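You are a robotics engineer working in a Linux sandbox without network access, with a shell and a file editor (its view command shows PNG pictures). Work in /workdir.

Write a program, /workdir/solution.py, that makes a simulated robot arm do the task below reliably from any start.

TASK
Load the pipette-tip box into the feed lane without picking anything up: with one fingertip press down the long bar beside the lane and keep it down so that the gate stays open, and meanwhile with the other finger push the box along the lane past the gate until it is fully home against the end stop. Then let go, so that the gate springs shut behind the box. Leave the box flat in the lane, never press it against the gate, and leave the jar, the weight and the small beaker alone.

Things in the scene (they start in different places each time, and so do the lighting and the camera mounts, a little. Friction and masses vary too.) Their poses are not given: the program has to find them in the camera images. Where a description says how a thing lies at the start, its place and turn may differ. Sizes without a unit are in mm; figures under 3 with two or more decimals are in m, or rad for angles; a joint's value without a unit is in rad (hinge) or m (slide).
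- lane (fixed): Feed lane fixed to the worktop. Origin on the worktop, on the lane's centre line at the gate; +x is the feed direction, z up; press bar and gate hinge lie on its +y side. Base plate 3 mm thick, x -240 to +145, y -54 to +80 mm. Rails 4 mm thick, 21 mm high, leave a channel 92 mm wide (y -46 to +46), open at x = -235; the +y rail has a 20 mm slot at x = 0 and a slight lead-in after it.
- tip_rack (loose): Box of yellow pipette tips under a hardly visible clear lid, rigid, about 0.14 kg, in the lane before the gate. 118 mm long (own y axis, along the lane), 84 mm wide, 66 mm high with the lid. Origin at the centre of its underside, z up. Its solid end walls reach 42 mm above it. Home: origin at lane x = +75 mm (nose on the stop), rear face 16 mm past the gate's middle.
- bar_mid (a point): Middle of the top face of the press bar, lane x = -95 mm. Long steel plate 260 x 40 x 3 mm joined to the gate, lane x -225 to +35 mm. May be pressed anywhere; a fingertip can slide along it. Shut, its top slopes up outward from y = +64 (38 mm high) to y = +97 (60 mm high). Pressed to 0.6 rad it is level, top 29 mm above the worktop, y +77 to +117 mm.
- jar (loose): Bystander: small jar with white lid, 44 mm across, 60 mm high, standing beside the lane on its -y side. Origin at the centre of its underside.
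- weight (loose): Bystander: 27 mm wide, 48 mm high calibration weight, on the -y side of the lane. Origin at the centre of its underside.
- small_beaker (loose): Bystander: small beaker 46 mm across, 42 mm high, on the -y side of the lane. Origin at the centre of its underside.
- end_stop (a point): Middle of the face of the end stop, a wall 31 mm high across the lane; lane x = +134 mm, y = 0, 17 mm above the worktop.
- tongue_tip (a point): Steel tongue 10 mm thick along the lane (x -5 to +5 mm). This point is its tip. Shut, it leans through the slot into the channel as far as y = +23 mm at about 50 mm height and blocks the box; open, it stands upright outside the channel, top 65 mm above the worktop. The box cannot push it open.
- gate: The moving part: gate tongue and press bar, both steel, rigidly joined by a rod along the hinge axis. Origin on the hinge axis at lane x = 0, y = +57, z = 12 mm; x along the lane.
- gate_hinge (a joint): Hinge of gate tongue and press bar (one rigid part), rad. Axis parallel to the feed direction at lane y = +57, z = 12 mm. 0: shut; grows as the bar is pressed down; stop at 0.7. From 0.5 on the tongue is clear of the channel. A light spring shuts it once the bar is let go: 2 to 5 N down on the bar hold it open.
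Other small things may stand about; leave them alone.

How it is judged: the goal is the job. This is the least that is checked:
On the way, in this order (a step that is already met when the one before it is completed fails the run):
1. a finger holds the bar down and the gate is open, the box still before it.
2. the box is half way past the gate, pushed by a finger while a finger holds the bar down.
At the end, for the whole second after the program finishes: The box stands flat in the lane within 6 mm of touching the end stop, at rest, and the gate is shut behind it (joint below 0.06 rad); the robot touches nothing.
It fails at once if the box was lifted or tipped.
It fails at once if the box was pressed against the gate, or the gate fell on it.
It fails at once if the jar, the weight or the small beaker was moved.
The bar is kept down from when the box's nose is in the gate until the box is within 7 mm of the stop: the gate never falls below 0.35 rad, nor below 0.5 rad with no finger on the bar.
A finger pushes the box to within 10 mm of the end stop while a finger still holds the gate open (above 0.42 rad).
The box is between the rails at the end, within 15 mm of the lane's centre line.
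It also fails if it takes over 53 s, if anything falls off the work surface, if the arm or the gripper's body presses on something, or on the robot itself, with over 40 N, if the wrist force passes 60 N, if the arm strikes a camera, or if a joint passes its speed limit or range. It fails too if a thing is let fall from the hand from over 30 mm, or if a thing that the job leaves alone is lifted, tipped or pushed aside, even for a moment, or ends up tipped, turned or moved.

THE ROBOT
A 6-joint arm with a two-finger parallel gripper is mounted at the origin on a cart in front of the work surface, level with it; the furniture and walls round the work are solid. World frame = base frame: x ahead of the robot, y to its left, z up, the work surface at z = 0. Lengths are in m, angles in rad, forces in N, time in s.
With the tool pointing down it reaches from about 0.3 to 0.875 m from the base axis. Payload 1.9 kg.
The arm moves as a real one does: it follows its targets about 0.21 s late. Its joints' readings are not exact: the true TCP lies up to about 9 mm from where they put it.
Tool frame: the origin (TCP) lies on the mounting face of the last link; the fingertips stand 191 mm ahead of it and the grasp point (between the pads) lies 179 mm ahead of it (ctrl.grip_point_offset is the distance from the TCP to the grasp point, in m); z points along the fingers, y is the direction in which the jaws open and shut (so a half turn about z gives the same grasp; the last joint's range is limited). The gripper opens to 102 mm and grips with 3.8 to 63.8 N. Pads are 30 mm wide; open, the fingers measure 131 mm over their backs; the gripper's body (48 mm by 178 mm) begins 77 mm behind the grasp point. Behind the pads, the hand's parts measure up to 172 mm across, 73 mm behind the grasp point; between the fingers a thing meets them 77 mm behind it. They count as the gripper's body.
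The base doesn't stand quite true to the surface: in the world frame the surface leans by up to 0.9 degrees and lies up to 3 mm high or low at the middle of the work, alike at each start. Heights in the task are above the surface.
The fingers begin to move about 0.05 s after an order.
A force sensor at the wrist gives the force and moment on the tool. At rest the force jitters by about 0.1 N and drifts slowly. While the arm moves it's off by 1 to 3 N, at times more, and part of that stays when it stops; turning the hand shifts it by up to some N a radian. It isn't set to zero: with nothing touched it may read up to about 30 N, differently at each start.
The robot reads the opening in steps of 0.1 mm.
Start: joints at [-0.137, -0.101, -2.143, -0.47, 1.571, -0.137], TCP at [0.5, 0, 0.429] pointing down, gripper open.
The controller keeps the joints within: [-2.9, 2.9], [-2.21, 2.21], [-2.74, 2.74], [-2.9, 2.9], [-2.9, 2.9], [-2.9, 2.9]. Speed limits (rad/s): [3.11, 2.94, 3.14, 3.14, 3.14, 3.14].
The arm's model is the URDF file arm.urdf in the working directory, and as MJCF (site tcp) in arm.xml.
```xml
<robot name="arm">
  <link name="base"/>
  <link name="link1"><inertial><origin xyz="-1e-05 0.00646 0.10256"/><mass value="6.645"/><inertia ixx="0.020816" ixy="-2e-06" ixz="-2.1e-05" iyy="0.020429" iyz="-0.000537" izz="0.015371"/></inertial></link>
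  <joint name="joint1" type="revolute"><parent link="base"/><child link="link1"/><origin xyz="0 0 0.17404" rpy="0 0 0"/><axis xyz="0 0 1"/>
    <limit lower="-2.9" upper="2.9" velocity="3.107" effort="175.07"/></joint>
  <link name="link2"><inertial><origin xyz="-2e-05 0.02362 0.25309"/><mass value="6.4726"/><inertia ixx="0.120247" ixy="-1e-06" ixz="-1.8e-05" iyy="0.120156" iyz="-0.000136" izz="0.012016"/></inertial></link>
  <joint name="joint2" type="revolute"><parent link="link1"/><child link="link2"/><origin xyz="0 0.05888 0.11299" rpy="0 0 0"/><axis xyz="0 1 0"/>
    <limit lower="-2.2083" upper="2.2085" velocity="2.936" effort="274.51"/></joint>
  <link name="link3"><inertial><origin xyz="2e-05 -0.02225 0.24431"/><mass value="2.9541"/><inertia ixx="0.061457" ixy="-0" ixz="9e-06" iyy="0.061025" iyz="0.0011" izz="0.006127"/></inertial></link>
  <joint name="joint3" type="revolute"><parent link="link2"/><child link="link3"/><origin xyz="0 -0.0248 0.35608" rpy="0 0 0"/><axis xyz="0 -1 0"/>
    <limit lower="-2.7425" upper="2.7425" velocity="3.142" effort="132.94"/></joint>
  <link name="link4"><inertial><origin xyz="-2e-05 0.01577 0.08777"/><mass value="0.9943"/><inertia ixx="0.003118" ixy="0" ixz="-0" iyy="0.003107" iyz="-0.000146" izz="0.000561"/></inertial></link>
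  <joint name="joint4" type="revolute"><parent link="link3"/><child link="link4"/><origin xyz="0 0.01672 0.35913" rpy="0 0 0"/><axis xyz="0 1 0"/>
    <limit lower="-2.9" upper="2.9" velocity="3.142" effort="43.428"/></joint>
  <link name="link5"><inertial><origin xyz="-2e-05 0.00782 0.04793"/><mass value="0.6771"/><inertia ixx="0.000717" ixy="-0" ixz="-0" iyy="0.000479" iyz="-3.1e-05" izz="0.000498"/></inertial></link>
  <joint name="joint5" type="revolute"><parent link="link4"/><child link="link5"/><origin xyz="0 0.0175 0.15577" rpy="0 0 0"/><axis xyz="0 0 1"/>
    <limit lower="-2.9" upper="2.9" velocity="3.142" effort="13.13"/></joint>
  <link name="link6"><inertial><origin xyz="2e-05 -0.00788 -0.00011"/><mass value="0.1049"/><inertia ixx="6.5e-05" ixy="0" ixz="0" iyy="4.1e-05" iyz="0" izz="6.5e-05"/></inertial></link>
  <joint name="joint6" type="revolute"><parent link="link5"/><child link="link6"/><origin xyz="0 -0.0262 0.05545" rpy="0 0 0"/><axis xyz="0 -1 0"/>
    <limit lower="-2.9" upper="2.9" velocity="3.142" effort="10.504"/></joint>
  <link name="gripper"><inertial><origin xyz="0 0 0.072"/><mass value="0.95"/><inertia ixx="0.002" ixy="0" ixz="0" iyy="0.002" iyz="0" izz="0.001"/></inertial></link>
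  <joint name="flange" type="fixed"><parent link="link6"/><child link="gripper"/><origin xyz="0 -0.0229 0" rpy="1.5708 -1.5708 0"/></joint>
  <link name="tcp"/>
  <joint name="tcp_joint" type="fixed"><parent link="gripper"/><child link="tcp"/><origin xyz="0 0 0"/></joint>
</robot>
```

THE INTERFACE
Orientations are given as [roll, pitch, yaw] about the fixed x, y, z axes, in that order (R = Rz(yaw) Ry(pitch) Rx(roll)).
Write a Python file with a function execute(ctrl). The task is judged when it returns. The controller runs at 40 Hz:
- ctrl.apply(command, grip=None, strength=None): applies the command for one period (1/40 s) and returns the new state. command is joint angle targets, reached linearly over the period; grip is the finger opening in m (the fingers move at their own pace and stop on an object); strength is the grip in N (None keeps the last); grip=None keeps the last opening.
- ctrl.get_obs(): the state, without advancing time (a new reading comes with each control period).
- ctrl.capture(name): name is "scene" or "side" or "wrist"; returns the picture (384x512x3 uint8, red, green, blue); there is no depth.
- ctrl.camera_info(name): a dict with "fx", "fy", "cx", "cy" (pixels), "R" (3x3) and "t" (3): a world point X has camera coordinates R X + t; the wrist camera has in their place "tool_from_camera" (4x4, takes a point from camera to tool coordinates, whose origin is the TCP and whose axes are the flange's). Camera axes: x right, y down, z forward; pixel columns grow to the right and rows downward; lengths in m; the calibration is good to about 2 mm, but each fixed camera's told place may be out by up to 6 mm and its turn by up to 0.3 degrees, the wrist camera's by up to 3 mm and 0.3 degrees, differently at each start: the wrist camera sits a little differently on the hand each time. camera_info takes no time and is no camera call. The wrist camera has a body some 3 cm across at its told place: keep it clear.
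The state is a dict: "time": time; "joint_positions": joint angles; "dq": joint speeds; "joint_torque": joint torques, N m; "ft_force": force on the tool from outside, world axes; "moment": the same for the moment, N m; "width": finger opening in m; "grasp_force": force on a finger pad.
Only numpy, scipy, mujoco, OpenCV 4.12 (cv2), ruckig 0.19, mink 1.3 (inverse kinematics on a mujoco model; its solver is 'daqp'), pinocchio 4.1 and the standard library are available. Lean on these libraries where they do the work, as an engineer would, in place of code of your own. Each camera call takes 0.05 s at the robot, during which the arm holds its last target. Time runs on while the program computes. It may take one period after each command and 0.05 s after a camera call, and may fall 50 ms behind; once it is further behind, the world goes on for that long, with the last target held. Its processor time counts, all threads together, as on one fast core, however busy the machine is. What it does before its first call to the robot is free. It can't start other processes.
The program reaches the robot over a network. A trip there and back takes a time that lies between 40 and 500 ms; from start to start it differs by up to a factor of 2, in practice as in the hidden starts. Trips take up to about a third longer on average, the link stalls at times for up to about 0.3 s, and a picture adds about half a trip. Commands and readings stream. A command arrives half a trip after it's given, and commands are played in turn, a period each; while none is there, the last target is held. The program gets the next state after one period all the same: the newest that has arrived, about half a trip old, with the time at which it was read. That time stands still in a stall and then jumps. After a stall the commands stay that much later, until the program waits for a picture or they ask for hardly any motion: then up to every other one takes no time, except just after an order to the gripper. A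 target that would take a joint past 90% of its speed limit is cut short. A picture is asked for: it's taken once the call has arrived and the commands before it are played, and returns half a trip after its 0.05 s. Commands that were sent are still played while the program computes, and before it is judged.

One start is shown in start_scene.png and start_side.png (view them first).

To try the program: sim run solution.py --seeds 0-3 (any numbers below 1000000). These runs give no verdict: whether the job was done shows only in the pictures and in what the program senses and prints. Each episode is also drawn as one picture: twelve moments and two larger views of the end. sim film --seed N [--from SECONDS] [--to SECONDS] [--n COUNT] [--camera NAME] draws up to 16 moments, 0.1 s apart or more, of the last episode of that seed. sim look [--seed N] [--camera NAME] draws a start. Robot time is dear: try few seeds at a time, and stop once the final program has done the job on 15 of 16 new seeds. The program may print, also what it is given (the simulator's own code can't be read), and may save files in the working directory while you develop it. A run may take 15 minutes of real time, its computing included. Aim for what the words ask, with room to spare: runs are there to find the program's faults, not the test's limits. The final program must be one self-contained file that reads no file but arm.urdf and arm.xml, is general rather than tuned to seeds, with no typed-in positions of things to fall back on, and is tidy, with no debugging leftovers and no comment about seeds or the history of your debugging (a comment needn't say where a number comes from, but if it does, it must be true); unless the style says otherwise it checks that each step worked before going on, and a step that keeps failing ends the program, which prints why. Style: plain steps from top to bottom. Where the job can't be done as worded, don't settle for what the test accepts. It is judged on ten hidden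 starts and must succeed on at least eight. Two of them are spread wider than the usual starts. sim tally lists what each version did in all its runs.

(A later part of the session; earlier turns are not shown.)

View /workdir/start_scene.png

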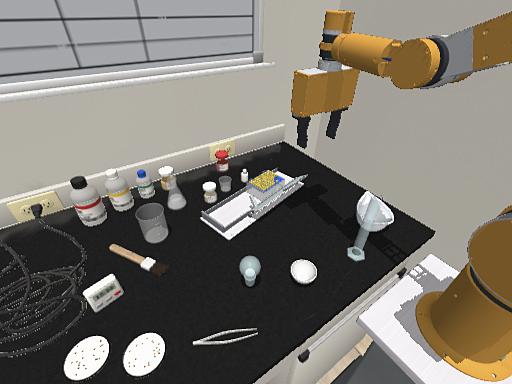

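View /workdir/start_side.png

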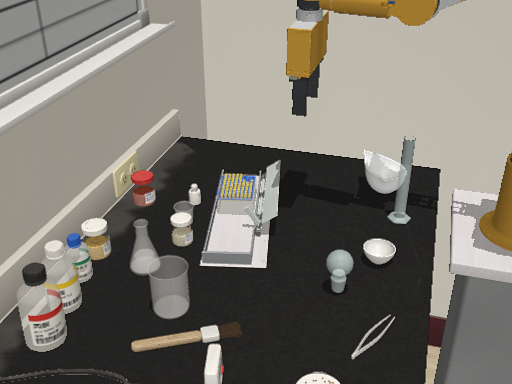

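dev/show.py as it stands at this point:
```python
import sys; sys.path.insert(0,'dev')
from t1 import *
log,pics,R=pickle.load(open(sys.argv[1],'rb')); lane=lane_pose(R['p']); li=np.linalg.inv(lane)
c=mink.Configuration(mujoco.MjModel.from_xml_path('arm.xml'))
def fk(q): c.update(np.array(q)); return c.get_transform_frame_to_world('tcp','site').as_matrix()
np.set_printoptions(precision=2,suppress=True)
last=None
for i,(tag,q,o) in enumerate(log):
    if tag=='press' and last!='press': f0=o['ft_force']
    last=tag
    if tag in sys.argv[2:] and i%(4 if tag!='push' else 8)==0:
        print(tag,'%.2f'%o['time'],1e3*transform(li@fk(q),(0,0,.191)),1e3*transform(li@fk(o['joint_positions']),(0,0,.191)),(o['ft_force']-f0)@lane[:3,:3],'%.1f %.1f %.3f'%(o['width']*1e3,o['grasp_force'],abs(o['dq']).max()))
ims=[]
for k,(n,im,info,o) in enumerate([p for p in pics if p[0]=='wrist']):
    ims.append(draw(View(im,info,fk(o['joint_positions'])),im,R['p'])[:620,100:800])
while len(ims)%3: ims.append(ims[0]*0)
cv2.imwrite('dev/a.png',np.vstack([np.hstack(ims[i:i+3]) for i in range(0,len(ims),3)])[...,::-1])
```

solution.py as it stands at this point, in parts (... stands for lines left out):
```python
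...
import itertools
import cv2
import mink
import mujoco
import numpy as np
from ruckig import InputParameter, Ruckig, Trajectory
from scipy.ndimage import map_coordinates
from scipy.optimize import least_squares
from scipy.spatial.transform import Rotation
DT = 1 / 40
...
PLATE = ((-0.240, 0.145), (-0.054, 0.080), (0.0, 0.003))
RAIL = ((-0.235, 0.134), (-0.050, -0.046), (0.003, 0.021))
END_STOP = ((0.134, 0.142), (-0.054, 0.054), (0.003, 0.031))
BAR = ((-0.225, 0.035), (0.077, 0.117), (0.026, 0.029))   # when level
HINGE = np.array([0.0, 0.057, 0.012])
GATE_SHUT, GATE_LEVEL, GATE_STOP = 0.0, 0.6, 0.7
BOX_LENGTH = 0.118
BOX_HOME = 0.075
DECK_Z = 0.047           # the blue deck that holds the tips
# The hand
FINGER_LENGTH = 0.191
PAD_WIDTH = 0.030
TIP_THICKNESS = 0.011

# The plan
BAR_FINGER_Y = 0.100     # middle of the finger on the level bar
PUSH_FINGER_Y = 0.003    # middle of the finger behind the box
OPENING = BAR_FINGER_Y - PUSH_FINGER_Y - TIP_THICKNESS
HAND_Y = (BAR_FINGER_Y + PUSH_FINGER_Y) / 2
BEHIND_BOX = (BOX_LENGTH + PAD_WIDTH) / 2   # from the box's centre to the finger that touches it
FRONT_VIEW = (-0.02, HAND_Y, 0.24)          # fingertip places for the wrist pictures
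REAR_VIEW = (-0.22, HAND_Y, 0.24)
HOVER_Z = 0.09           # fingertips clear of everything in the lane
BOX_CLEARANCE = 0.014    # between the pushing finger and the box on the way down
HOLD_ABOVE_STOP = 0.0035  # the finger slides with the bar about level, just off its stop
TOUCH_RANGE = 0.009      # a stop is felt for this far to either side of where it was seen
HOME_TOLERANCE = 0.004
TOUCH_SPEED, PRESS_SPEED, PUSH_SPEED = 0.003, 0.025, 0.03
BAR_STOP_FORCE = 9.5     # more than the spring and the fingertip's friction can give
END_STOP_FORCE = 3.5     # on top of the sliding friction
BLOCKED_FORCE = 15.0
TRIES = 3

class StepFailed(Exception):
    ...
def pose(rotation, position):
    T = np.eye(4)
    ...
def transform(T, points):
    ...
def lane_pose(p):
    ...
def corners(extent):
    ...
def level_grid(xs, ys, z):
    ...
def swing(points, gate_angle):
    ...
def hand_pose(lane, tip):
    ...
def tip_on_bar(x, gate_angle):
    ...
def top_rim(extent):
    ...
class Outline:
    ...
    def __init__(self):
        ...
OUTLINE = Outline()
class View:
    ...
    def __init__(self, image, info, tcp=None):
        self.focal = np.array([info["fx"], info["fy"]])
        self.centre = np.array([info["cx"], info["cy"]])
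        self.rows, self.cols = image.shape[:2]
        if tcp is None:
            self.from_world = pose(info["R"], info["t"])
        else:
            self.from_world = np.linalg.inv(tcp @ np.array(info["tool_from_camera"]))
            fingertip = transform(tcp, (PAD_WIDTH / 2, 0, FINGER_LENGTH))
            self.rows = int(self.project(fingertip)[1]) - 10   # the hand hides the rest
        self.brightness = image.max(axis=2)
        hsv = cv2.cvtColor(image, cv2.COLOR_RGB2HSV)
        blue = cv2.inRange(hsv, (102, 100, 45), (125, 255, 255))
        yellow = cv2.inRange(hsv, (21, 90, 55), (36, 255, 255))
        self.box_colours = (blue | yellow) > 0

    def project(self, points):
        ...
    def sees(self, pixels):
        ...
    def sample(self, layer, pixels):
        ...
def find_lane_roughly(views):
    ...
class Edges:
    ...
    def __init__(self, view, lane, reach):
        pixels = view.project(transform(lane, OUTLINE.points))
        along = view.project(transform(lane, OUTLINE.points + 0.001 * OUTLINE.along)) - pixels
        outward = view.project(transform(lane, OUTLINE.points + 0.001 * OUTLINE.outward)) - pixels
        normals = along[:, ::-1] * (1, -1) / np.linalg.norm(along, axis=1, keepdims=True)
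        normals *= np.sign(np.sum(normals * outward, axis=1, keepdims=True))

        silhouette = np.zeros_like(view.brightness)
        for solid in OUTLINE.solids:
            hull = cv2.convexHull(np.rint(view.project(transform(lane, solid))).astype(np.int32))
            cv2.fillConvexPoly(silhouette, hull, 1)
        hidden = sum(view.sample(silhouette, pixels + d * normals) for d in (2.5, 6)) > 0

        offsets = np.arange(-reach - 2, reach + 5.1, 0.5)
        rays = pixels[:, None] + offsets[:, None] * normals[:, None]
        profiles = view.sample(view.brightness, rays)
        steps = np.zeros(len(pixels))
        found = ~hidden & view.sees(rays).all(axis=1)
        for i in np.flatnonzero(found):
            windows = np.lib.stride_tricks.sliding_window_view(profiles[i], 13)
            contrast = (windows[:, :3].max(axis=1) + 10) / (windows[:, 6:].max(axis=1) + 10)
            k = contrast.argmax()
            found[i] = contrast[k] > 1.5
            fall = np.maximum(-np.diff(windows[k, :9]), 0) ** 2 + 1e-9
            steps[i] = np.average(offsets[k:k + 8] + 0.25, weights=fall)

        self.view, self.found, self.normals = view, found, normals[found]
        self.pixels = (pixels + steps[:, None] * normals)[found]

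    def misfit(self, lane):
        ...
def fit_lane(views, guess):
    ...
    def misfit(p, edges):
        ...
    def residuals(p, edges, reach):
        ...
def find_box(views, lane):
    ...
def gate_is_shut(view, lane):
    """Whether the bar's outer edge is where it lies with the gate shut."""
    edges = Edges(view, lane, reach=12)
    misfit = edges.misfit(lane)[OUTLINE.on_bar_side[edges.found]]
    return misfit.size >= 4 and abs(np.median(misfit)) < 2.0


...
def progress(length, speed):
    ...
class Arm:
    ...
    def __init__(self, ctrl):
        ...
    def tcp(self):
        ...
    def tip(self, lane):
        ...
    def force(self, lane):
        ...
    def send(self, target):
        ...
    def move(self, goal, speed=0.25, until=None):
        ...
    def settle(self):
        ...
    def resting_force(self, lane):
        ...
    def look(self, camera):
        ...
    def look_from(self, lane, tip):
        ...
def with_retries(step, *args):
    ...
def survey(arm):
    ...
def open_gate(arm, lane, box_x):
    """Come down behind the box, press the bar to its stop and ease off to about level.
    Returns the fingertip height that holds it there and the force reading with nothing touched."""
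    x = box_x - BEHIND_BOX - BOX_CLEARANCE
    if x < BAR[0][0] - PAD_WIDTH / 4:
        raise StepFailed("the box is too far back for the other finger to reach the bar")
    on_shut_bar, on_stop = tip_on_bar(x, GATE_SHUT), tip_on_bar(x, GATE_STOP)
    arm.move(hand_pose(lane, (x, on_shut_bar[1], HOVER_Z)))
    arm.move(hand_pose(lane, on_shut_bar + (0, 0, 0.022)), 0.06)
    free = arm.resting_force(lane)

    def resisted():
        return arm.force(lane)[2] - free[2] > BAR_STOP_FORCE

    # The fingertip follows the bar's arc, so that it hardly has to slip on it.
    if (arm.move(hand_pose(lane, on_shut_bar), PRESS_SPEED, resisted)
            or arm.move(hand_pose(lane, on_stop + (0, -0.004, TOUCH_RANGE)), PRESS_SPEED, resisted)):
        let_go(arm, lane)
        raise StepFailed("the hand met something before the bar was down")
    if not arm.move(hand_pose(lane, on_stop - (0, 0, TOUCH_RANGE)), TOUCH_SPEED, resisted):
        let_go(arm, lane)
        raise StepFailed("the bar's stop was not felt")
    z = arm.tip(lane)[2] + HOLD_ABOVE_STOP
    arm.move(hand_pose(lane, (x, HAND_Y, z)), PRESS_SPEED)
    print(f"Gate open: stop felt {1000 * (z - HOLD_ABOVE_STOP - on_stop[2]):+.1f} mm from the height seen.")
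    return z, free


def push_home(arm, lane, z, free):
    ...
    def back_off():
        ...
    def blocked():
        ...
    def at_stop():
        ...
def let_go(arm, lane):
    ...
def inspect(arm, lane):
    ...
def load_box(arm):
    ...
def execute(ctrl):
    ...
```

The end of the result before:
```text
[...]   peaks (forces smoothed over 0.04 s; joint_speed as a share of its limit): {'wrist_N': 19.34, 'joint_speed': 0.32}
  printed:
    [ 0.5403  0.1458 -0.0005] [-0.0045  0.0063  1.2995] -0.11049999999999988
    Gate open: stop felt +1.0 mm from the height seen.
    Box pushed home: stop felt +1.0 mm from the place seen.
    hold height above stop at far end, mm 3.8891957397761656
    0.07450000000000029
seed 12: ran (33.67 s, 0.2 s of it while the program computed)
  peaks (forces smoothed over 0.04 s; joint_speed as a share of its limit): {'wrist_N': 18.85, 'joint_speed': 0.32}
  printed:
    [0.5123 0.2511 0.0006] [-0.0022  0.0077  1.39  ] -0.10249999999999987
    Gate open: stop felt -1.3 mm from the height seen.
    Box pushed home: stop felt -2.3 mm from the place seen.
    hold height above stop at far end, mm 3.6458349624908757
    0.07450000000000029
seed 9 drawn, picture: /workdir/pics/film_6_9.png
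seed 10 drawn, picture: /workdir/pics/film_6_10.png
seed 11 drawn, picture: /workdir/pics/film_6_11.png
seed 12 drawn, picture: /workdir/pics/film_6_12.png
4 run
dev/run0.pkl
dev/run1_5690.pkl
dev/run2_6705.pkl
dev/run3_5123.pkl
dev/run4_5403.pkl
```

```bash
cd /workdir && cat > dev/show.py <<'E'
import sys,pickle,glob; sys.path.insert(0,'.')
from solution import *
c=mink.Configuration(mujoco.MjModel.from_xml_path('arm.xml'))
def fk(q): c.update(np.array(q)); return c.get_transform_frame_to_world('tcp','site').as_matrix()
np.set_printoptions(precision=2,suppress=True)
rows=[]
for f in sorted(glob.glob('dev/run*_*.pkl')):
    log,pics,R=pickle.load(open(f,'rb')); lane=R['lane']; li=np.linalg.inv(lane)
    P=np.array([1e3*transform(li@fk(o['joint_positions']),(0,0,.191)) for t,q,o in log]); F=np.array([o['ft_force']@lane[:3,:3]-R['free'] for t,q,o in log]); T=np.array([t for t,q,o in log])
    m=(T=='push')&(P[:,0]<-8)&(P[:,0]>-170); h=(T=='push')&(P[:,0]>=-8); op=(T=='open')&(P[:,2]<60)
    k=np.flatnonzero(op&(F[:,2]>9.5))[0]
    print(f,'slide F min/max',F[m].min(0),F[m].max(0),'z',P[m,2].min().round(2),P[m,2].max().round(2),'y',np.ptp(P[m,1]).round(2),'| home',F[h].min(0),'z rise',np.ptp(P[h,2]).round(2),'| spring max',F[:k-12][op[:k-12]][:,2].max().round(1),'stop',F[op].max(0), 'q',np.abs([q for t,q,o in log]).max(0))
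    V=[View(im,i,fk(o['joint_positions']) if n=='wrist' else None) for n,im,i,o in pics]
    g=find_lane_roughly(V[:2]); print('  rough err',1e3*(g[:2]-lane[:2,3]),np.degrees(g[5]-np.arctan2(lane[1,0],lane[0,0])))
    for v in (V[2],V[-1],V[4]):
        e=Edges(v,lane,12); r=e.misfit(lane)[OUTLINE.on_bar_side[e.found]]; print('  bar',r.size,np.median(r).round(2),end='')
    E=[Edges(v,lane,3) for v in V[2:4]]; r=np.concatenate([e.misfit(lane) for e in E]); print('  fit',r.size,(abs(r)<1.5).mean(),r.std(),sum(OUTLINE.on_end[e.found].sum() for e in E))
    rows.append(np.hstack([p[1][:320,40:440] for p in pics[2:]]))
cv2.imwrite('dev/a.png',np.vstack(rows)[...,::-1])
E
python dev/show.py
```

View /workdir/dev/a.png

```text
dev/run1_5690.pkl slide F min/max [-3.25 -0.79  1.25] [-1.85  0.71  3.48] z 29.53 29.72 y 0.11 | home [-7.36 -1.37  1.54] z rise 0.37 | spring max 4.0 stop [ 1.27  9.88 16.07] q [0.32 0.52 2.37 1.26 1.57 1.68]
  rough err [4.63 1.74] -0.6356781475632417
  bar 6 -0.07  bar 6 -0.03  bar 0 nan  fit 176 1.0 0.2948550730213584 66
dev/run2_6705.pkl slide F min/max [-3.48 -0.81  1.26] [-1.91  0.74  2.66] z 26.95 27.15 y 0.43 | home [-7.29 -0.51  1.32] z rise 0.12 | spring max 4.7 stop [ 1.99 11.83 13.89] q [0.27 0.71 2.14 1.01 1.57 2.01]
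  rough err [-4.48  2.17] -0.21266698484319216
  bar 13 -0.14  bar 6 -0.06  bar 3 -9.73  fit 191 1.0 0.22067666616049592 66
dev/run3_5123.pkl slide F min/max [-3.44 -0.68  0.94] [-2.02  0.91  2.3 ] z 27.34 27.37 y 0.05 | home [-9.88 -1.77  1.39] z rise 0.19 | spring max 3.9 stop [ 1.   10.28 15.76] q [0.39 0.52 2.52 1.35 1.57 1.49]
  rough err [ -0.84 -12.54] 0.3599374368817246
  bar 9 -0.25  bar 6 -0.14  bar 6 -10.19  fit 177 0.9830508474576272 0.3607811192845455 66
dev/run4_5403.pkl slide F min/max [-3.4  -0.68  1.  ] [-1.86  0.68  2.87] z 29.64 29.69 y 0.09 | home [-9.02 -1.21  1.61] z rise 0.31 | spring max 5.0 stop [ 1.47 10.71 15.42] q [0.27 0.5  2.51 1.34 1.57 1.53]
  rough err [ 7.12 -0.96] -2.4574139935812878
  bar 6 -0.14  bar 7 -0.1  bar 6 -12.1  fit 175 1.0 0.21571922116723566 66
numpy/_core/fromnumeric.py:3860: RuntimeWarning: Mean of empty slice.
  return _methods._mean(a, axis=axis, dtype=dtype,
numpy/_core/_methods.py:144: RuntimeWarning: invalid value encountered in scalar divide
  ret = ret.dtype.type(ret / rcount)
```

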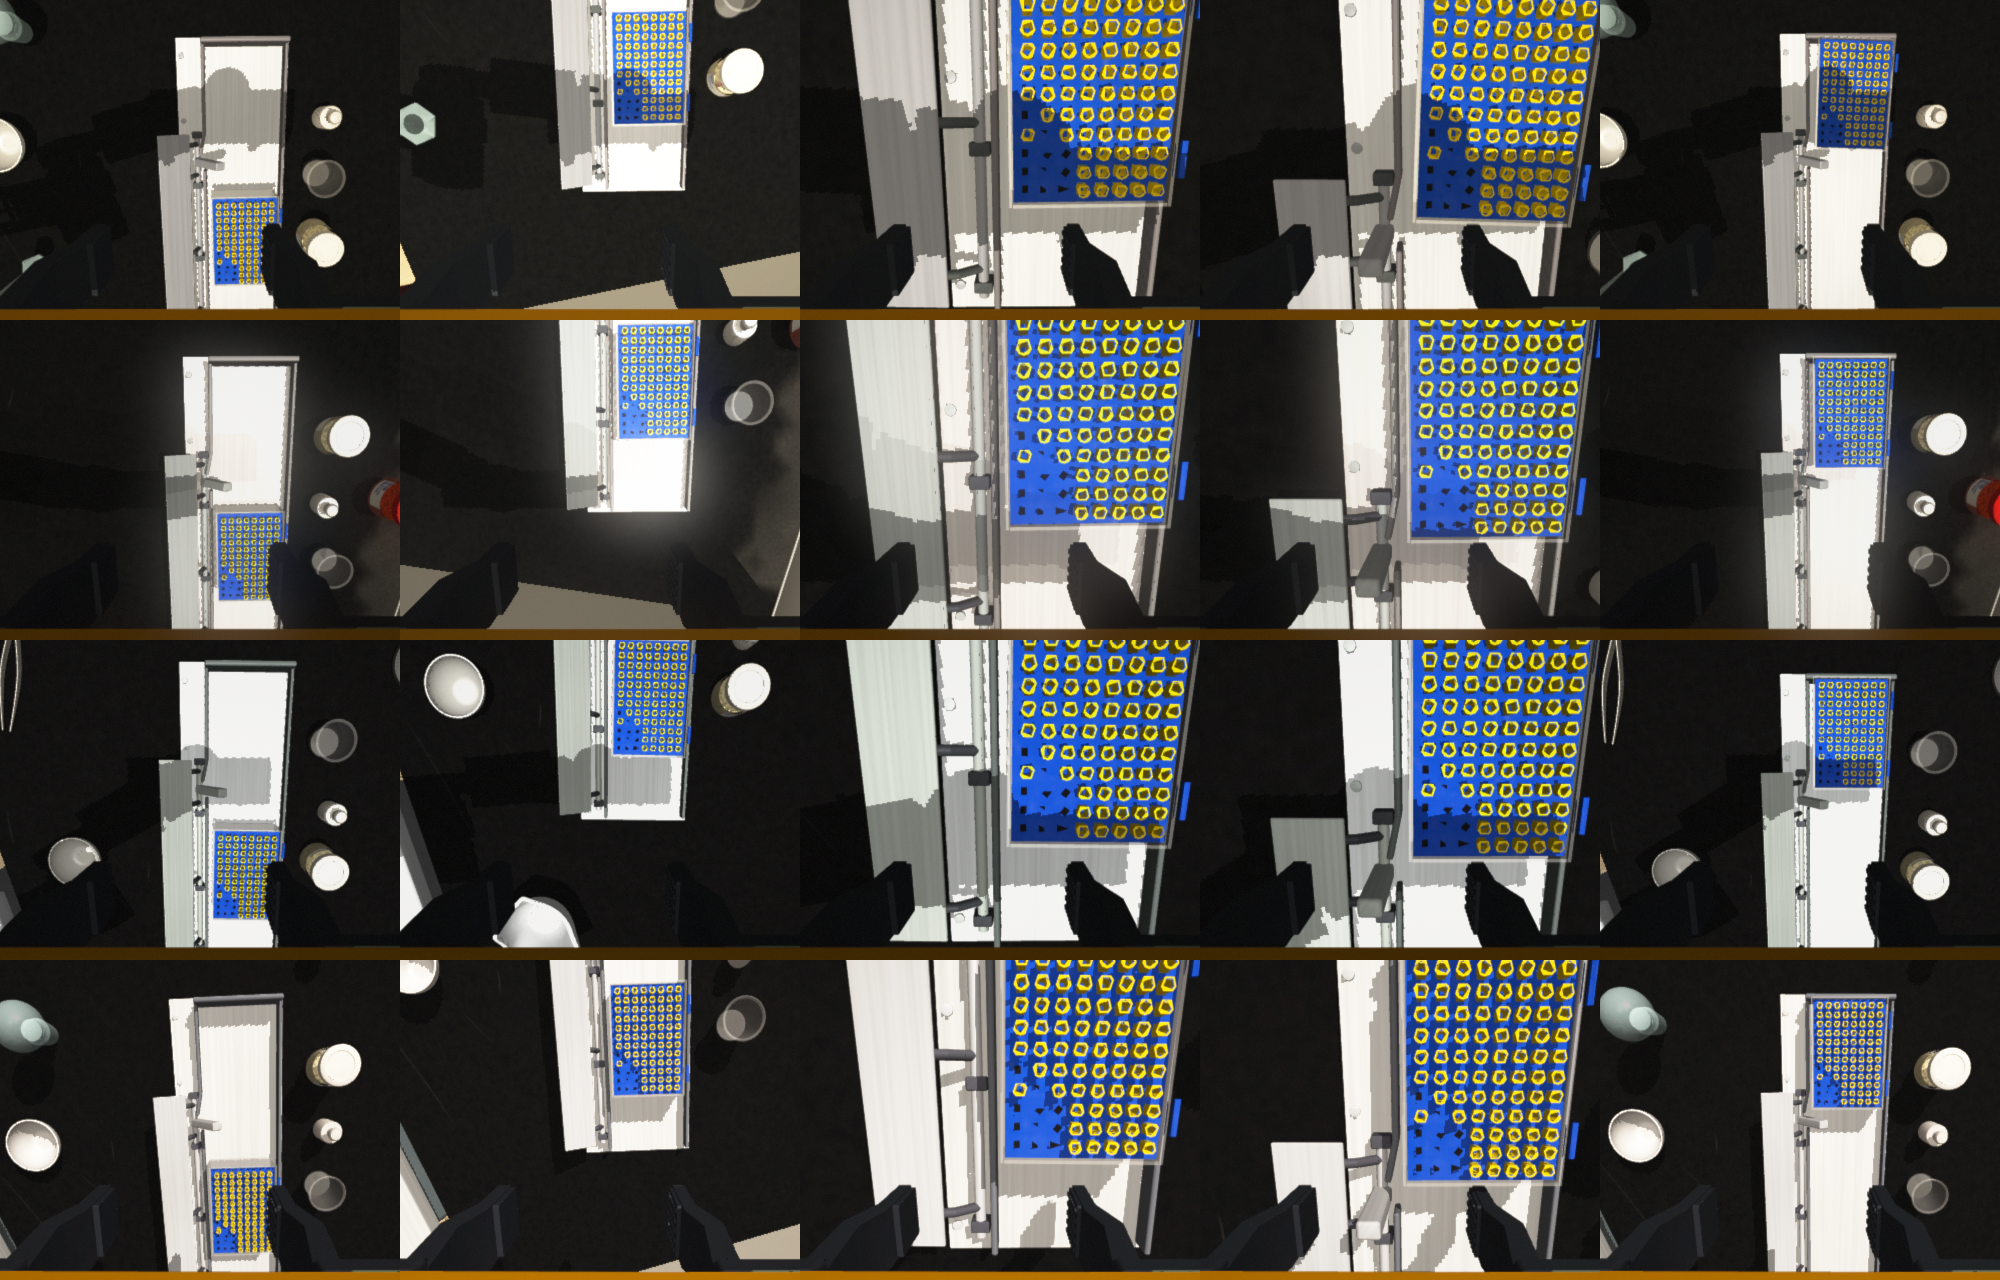

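```bash
cd /workdir && python - <<'E'
s=open('solution.py').read()
def r(a,b):
    global s
    assert a in s,a
    s=s.replace(a,b)
r("PUSH_FINGER_Y = 0.003 ","PUSH_FINGER_Y = 0.001 ")
r("(102, 100, 45)","(102, 80, 45)")
r("for d in (2.5, 6)) > 0\n","for d in (2.5, 6)) > 0.5\n")
r("abs(np.median(misfit)) < 2.0","abs(np.median(misfit)) < 1.5")
r("""TOUCH_RANGE = 0.009      # a stop is felt for this far to either side of where it was seen
""","""BAR_SEARCH, END_SEARCH = 0.009, 0.012   # each stop is felt for this far to either side of where it was seen
""")
r("-0.004, TOUCH_RANGE","-0.004, BAR_SEARCH"); r("(0, 0, TOUCH_RANGE)","(0, 0, BAR_SEARCH)"); r("TOUCH_RANGE","END_SEARCH")
open('solution.py','w').write(s)
E
python dev/show.py 2>/dev/null | grep bar; sim run solution.py --seeds 100-103
```

```text
  bar 14 -0.12  bar 14 -0.13  bar 7 -10.29  fit 196 1.0 0.28436521408137866 66
  bar 13 -0.14  bar 14 -0.14  bar 13 -10.08  fit 200 1.0 0.2177052845947718 66
  bar 16 -0.29  bar 14 -0.21  bar 12 -10.36  fit 198 0.9848484848484849 0.35122918602213626 66
  bar 13 -0.34  bar 14 -0.21  bar 13 -12.26  fit 196 1.0 0.22113003872144718 66
seed 100: ran (30.96 s, 0.17 s of it while the program computed)
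  peaks (forces smoothed over 0.04 s; joint_speed as a share of its limit): {'wrist_N': 18.83, 'joint_speed': 0.27}
  printed:
    Box found at lane x = -80 mm.
    Gate open: stop felt +0.1 mm from the height seen.
    Box pushed home: stop felt +0.5 mm from the place seen.
    Done: the gate is shut and the gap to the end stop is seen as 0.5 mm.
seed 101: ran (32.73 s, 0.17 s of it while the program computed)
  peaks (forces smoothed over 0.04 s; joint_speed as a share of its limit): {'wrist_N': 18.09, 'joint_speed': 0.35}
  printed:
    Box found at lane x = -103 mm.
    Gate open: stop felt -1.2 mm from the height seen.
    Box pushed home: stop felt -0.0 mm from the place seen.
    Done: the gate is shut and the gap to the end stop is seen as 1.0 mm.
seed 102: ran (29.59 s, 0.16 s of it while the program computed)
  peaks (forces smoothed over 0.04 s; joint_speed as a share of its limit): {'wrist_N': 19.89, 'joint_speed': 0.33}
  printed:
    Box found at lane x = -90 mm.
    Gate open: stop felt +2.0 mm from the height seen.
    Box pushed home: stop felt -2.7 mm from the place seen.
    Done: the gate is shut and the gap to the end stop is seen as 1.0 mm.
seed 103: ran (31.76 s, 0.08 s of it while the program computed)
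  peaks (forces smoothed over 0.04 s; joint_speed as a share of its limit): {'wrist_N': 17.33, 'joint_speed': 0.4}
  printed:
    Box found at lane x = -85 mm.
    Gate open: stop felt -0.2 mm from the height seen.
    Box pushed home: stop felt +0.1 mm from the place seen.
    Done: the gate is shut and the gap to the end stop is seen as 1.0 mm.
seed 100 drawn, picture: /workdir/pics/film_10_100.png
seed 101 drawn, picture: /workdir/pics/film_10_101.png
seed 102 drawn, picture: /workdir/pics/film_10_102.png
seed 103 drawn, picture: /workdir/pics/film_10_103.png
4 run
```

```bash
cd /workdir; sim film --seed 102 --from 9 --to 28 --n 16 --camera side; sim film --seed 102 --from 15 --to 28 --n 16 --camera wrist; cp $(ls -t pics/*.png | sed -n 2p) dev/f1.png; cp $(ls -t pics/*.png | sed -n 1p) dev/f2.png
```

View /workdir/dev/f1.png

View /workdir/dev/f2.png

```text
picture: /workdir/pics/part_0_102.png
picture: /workdir/pics/part_1_102.png
```

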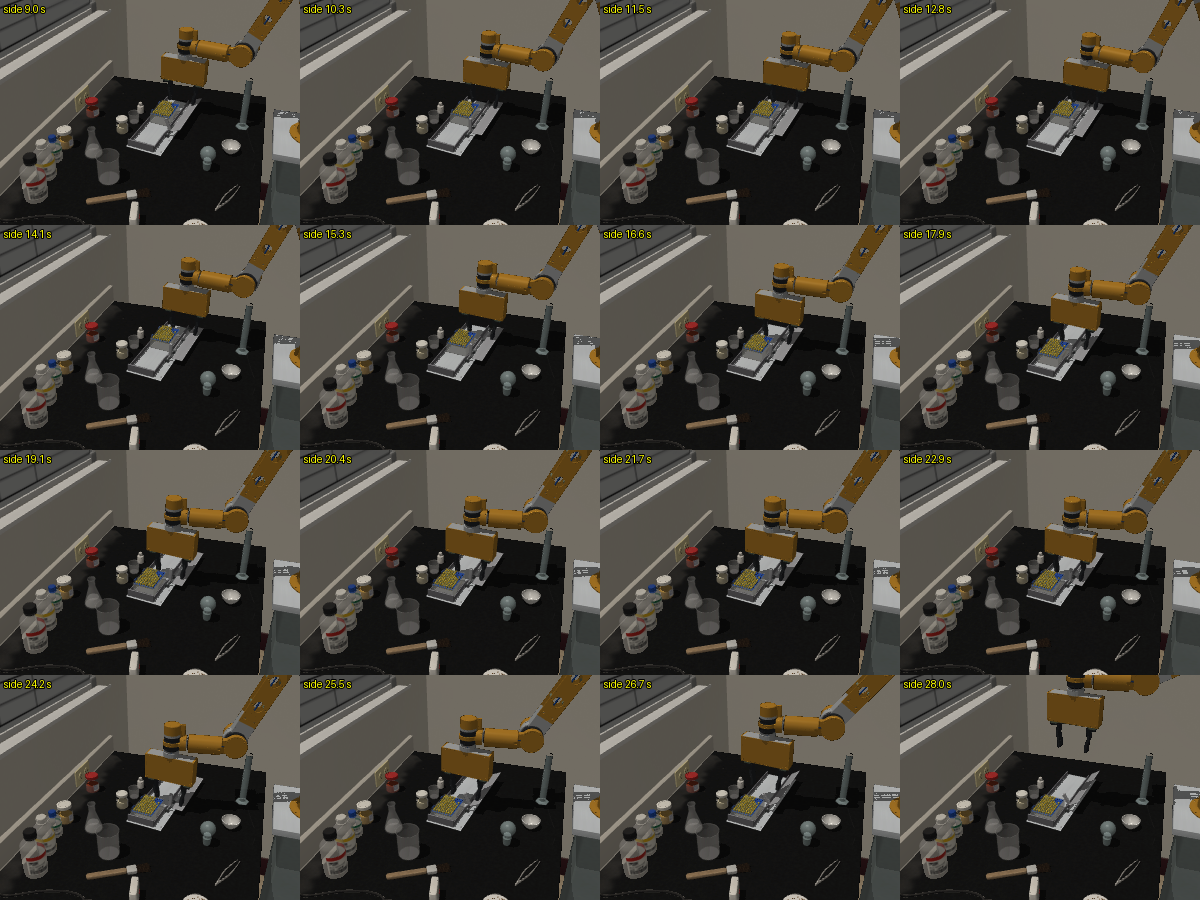

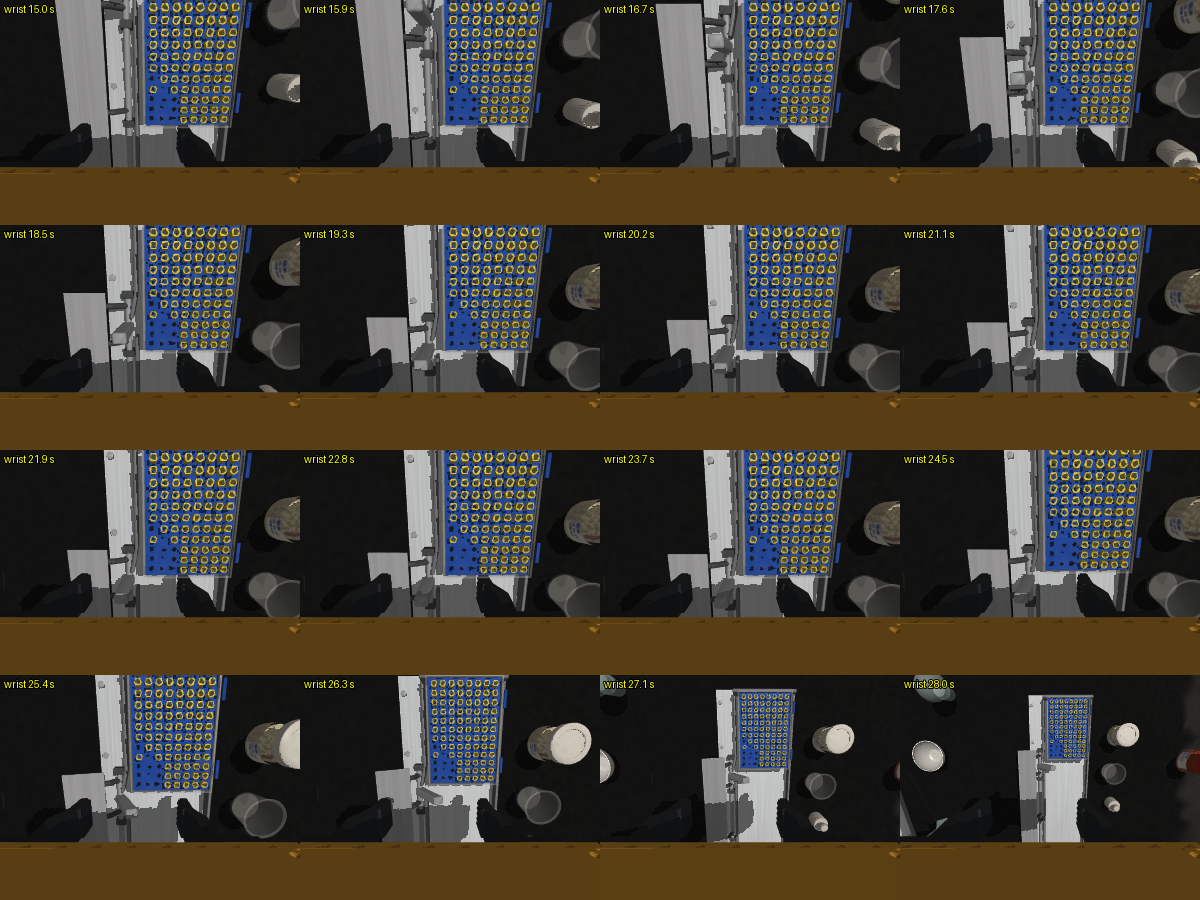

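```bash
cd /workdir; sim run solution.py --seeds 104-109; sim run solution.py --seeds 110-115; sim tally
```

```text
seed 104: ran (31.34 s, 0.23 s of it while the program computed)
  peaks (forces smoothed over 0.04 s; joint_speed as a share of its limit): {'wrist_N': 17.74, 'joint_speed': 0.34}
  printed:
    Box found at lane x = -101 mm.
    Gate open: stop felt -0.0 mm from the height seen.
    Box pushed home: stop felt -0.3 mm from the place seen.
    Done: the gate is shut and the gap to the end stop is seen as 0.5 mm.
seed 105: ran (31.87 s, 0.23 s of it while the program computed)
  peaks (forces smoothed over 0.04 s; joint_speed as a share of its limit): {'wrist_N': 21.02, 'joint_speed': 0.34}
  printed:
    Box found at lane x = -100 mm.
    Gate open: stop felt -0.4 mm from the height seen.
    Box pushed home: stop felt -2.3 mm from the place seen.
    Done: the gate is shut and the gap to the end stop is seen as 1.0 mm.
seed 106: ran (31.75 s, 0.23 s of it while the program computed)
  peaks (forces smoothed over 0.04 s; joint_speed as a share of its limit): {'wrist_N': 19.77, 'joint_speed': 0.39}
  printed:
    Box found at lane x = -81 mm.
    Gate open: stop felt -1.2 mm from the height seen.
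    Box pushed home: stop felt -1.9 mm from the place seen.
    Done: the gate is shut and the gap to the end stop is seen as 1.0 mm.
seed 107: ran (30.61 s, 0.23 s of it while the program computed)
  peaks (forces smoothed over 0.04 s; joint_speed as a share of its limit): {'wrist_N': 17.63, 'joint_speed': 0.33}
  printed:
    Box found at lane x = -97 mm.
    Gate open: stop felt +1.2 mm from the height seen.
    Box pushed home: stop felt -2.1 mm from the place seen.
    Done: the gate is shut and the gap to the end stop is seen as 0.5 mm.
seed 108: ran (31.33 s, 0.23 s of it while the program computed)
  peaks (forces smoothed over 0.04 s; joint_speed as a share of its limit): {'wrist_N': 17.25, 'joint_speed': 0.29}
  printed:
    Box found at lane x = -106 mm.
    Gate open: stop felt +1.7 mm from the height seen.
    Box pushed home: stop felt +0.4 mm from the place seen.
    Done: the gate is shut and the gap to the end stop is seen as 0.5 mm.
seed 109: ran (30.72 s, 0.22 s of it while the program computed)
  peaks (forces smoothed over 0.04 s; joint_speed as a share of its limit): {'wrist_N': 21.85, 'joint_speed': 0.27}
  printed:
    Box found at lane x = -93 mm.
    Gate open: stop felt +0.3 mm from the height seen.
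    Box pushed home: stop felt -3.3 mm from the place seen.
    Done: the gate is shut and the gap to the end stop is seen as 1.5 mm.
seed 104 drawn, picture: /workdir/pics/film_16_104.png
seed 105 drawn, picture: /workdir/pics/film_16_105.png
seed 106 drawn, picture: /workdir/pics/film_16_106.png
seed 107 drawn, picture: /workdir/pics/film_16_107.png
seed 108 drawn, picture: /workdir/pics/film_16_108.png
seed 109 drawn, picture: /workdir/pics/film_16_109.png
6 run
seed 110: ran (32.47 s, 0.23 s of it while the program computed)
  peaks (forces smoothed over 0.04 s; joint_speed as a share of its limit): {'wrist_N': 17.66, 'joint_speed': 0.31}
  printed:
    Box found at lane x = -106 mm.
    Gate open: stop felt -1.9 mm from the height seen.
    Box pushed home: stop felt -0.7 mm from the place seen.
    Done: the gate is shut and the gap to the end stop is seen as 1.0 mm.
seed 111: ran (31.25 s, 0.23 s of it while the program computed)
  peaks (forces smoothed over 0.04 s; joint_speed as a share of its limit): {'wrist_N': 18.01, 'joint_speed': 0.33}
  printed:
    Box found at lane x = -87 mm.
    Gate open: stop felt -0.8 mm from the height seen.
    Box pushed home: stop felt -1.0 mm from the place seen.
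    Done: the gate is shut and the gap to the end stop is seen as 0.5 mm.
seed 112: ran (31.7 s, 0.23 s of it while the program computed)
  peaks (forces smoothed over 0.04 s; joint_speed as a share of its limit): {'wrist_N': 19.83, 'joint_speed': 0.35}
  printed:
    Box found at lane x = -111 mm.
    Gate open: stop felt -1.1 mm from the height seen.
    Box pushed home: stop felt -2.0 mm from the place seen.
    Done: the gate is shut and the gap to the end stop is seen as 0.5 mm.
seed 113: ran (30.89 s, 0.23 s of it while the program computed)
  peaks (forces smoothed over 0.04 s; joint_speed as a share of its limit): {'wrist_N': 21.29, 'joint_speed': 0.4}
  printed:
    Box found at lane x = -98 mm.
    Gate open: stop felt -0.8 mm from the height seen.
    Box pushed home: stop felt -4.9 mm from the place seen.
    Done: the gate is shut and the gap to the end stop is seen as 2.0 mm.
seed 114: ran (31.18 s, 0.21 s of it while the program computed)
  peaks (forces smoothed over 0.04 s; joint_speed as a share of its limit): {'wrist_N': 18.17, 'joint_speed': 0.4}
  printed:
    Box found at lane x = -93 mm.
    Gate open: stop felt +1.2 mm from the height seen.
    Box pushed home: stop felt -0.9 mm from the place seen.
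    Done: the gate is shut and the gap to the end stop is seen as 1.0 mm.
seed 115: ran (30.54 s, 0.25 s of it while the program computed)
  peaks (forces smoothed over 0.04 s; joint_speed as a share of its limit): {'wrist_N': 17.87, 'joint_speed': 0.32}
  printed:
    Box found at lane x = -114 mm.
    Gate open: stop felt +2.6 mm from the height seen.
    Box pushed home: stop felt -3.8 mm from the place seen.
    Done: the gate is shut and the gap to the end stop is seen as 1.0 mm.
seed 110 drawn, picture: /workdir/pics/film_22_110.png
seed 111 drawn, picture: /workdir/pics/film_22_111.png
seed 112 drawn, picture: /workdir/pics/film_22_112.png
seed 113 drawn, picture: /workdir/pics/film_22_113.png
seed 114 drawn, picture: /workdir/pics/film_22_114.png
seed 115 drawn, picture: /workdir/pics/film_22_115.png
6 run
version 1, dev/survey.py: 1 runs, on seeds 0; peak wrist force 1 N, highest fall 0 mm, largest shift of a thing to be left alone 0 mm
version 2, dev/exp.py: 1 runs, on seeds 1; peak wrist force 26 N, highest fall 0 mm, largest shift of a thing to be left alone 0 mm
version 3, dev/exp.py: 4 runs, on seeds 9-12; peak wrist force 20 N, highest fall 0 mm, largest shift of a thing to be left alone 0 mm
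version 4, solution.py as it stands: 16 runs, on seeds 100-115; peak wrist force 22 N, highest fall 0 mm, largest shift of a thing to be left alone 0 mm
```

```bash
cd /workdir; python - <<'E'
import cv2,glob,numpy as np
T=[]
for s in range(100,116):
    im=cv2.imread(glob.glob(f'pics/film_*_{s}.png')[0])[675:975,180:500]
    im=cv2.resize(im,None,fx=1.5,fy=1.5,interpolation=cv2.INTER_CUBIC); cv2.putText(im,str(s),(5,25),0,.8,(0,255,255),2); T.append(im)
cv2.imwrite('dev/a.png',np.vstack([np.hstack(T[i:i+4]) for i in range(0,16,4)]))
E
rm -rf __pycache__
```

View /workdir/dev/a.png

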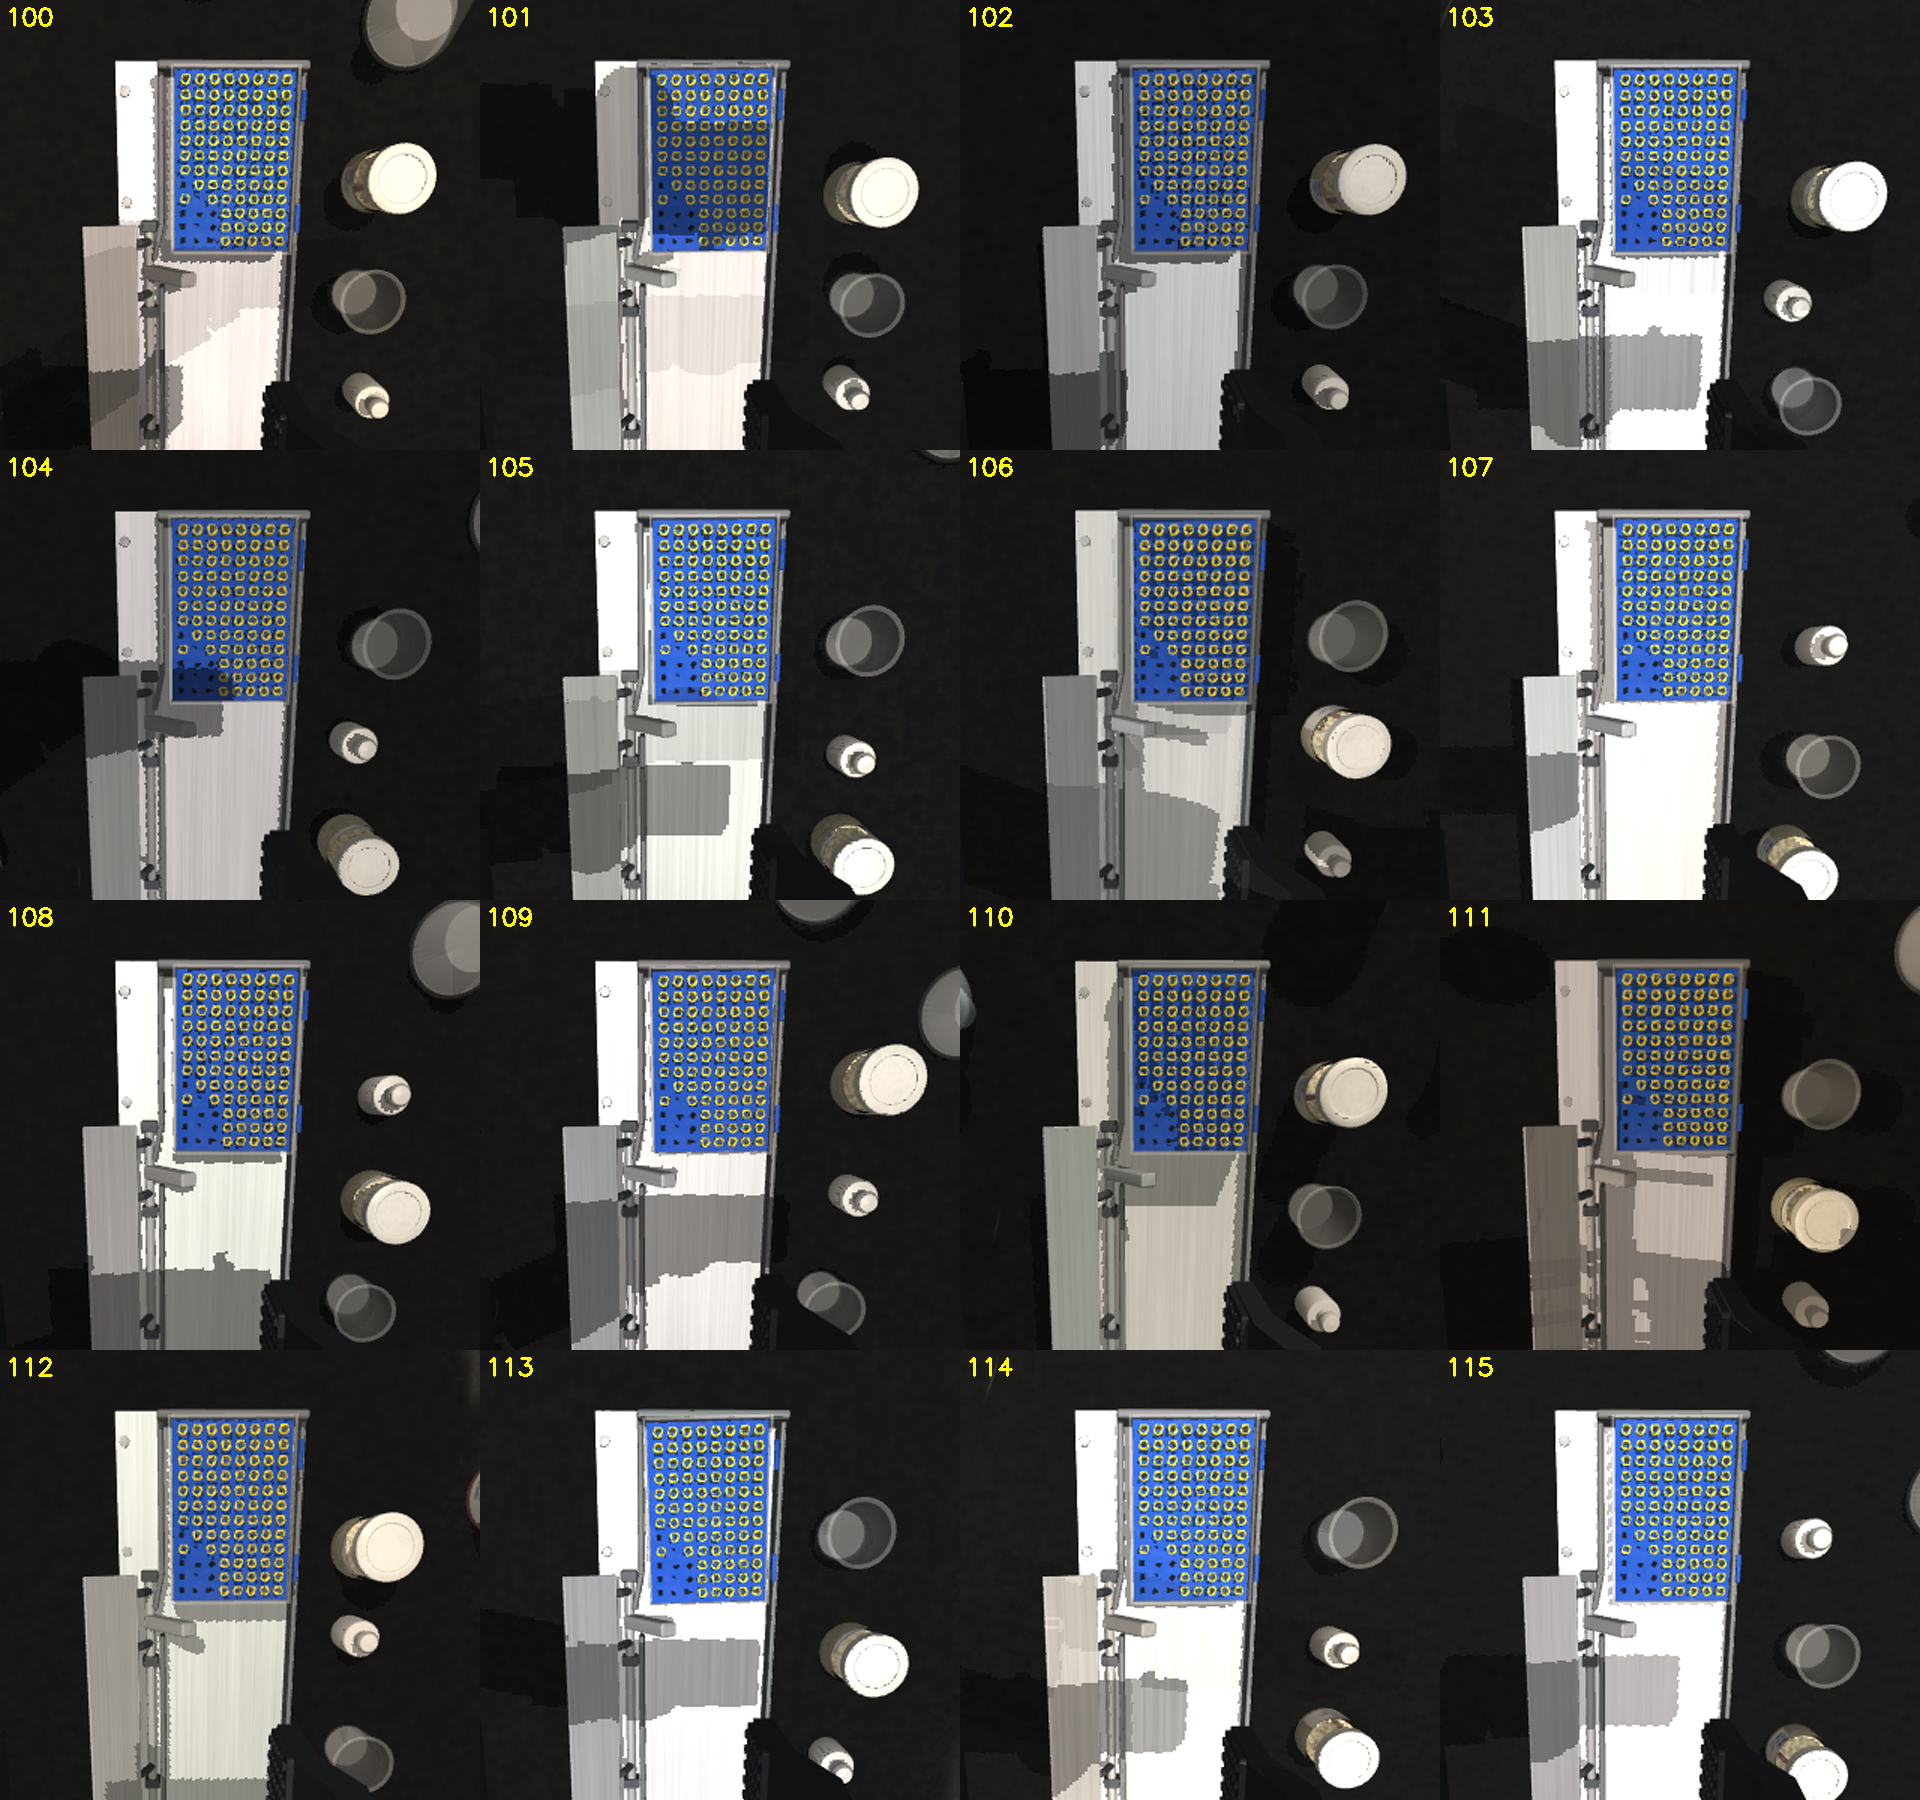

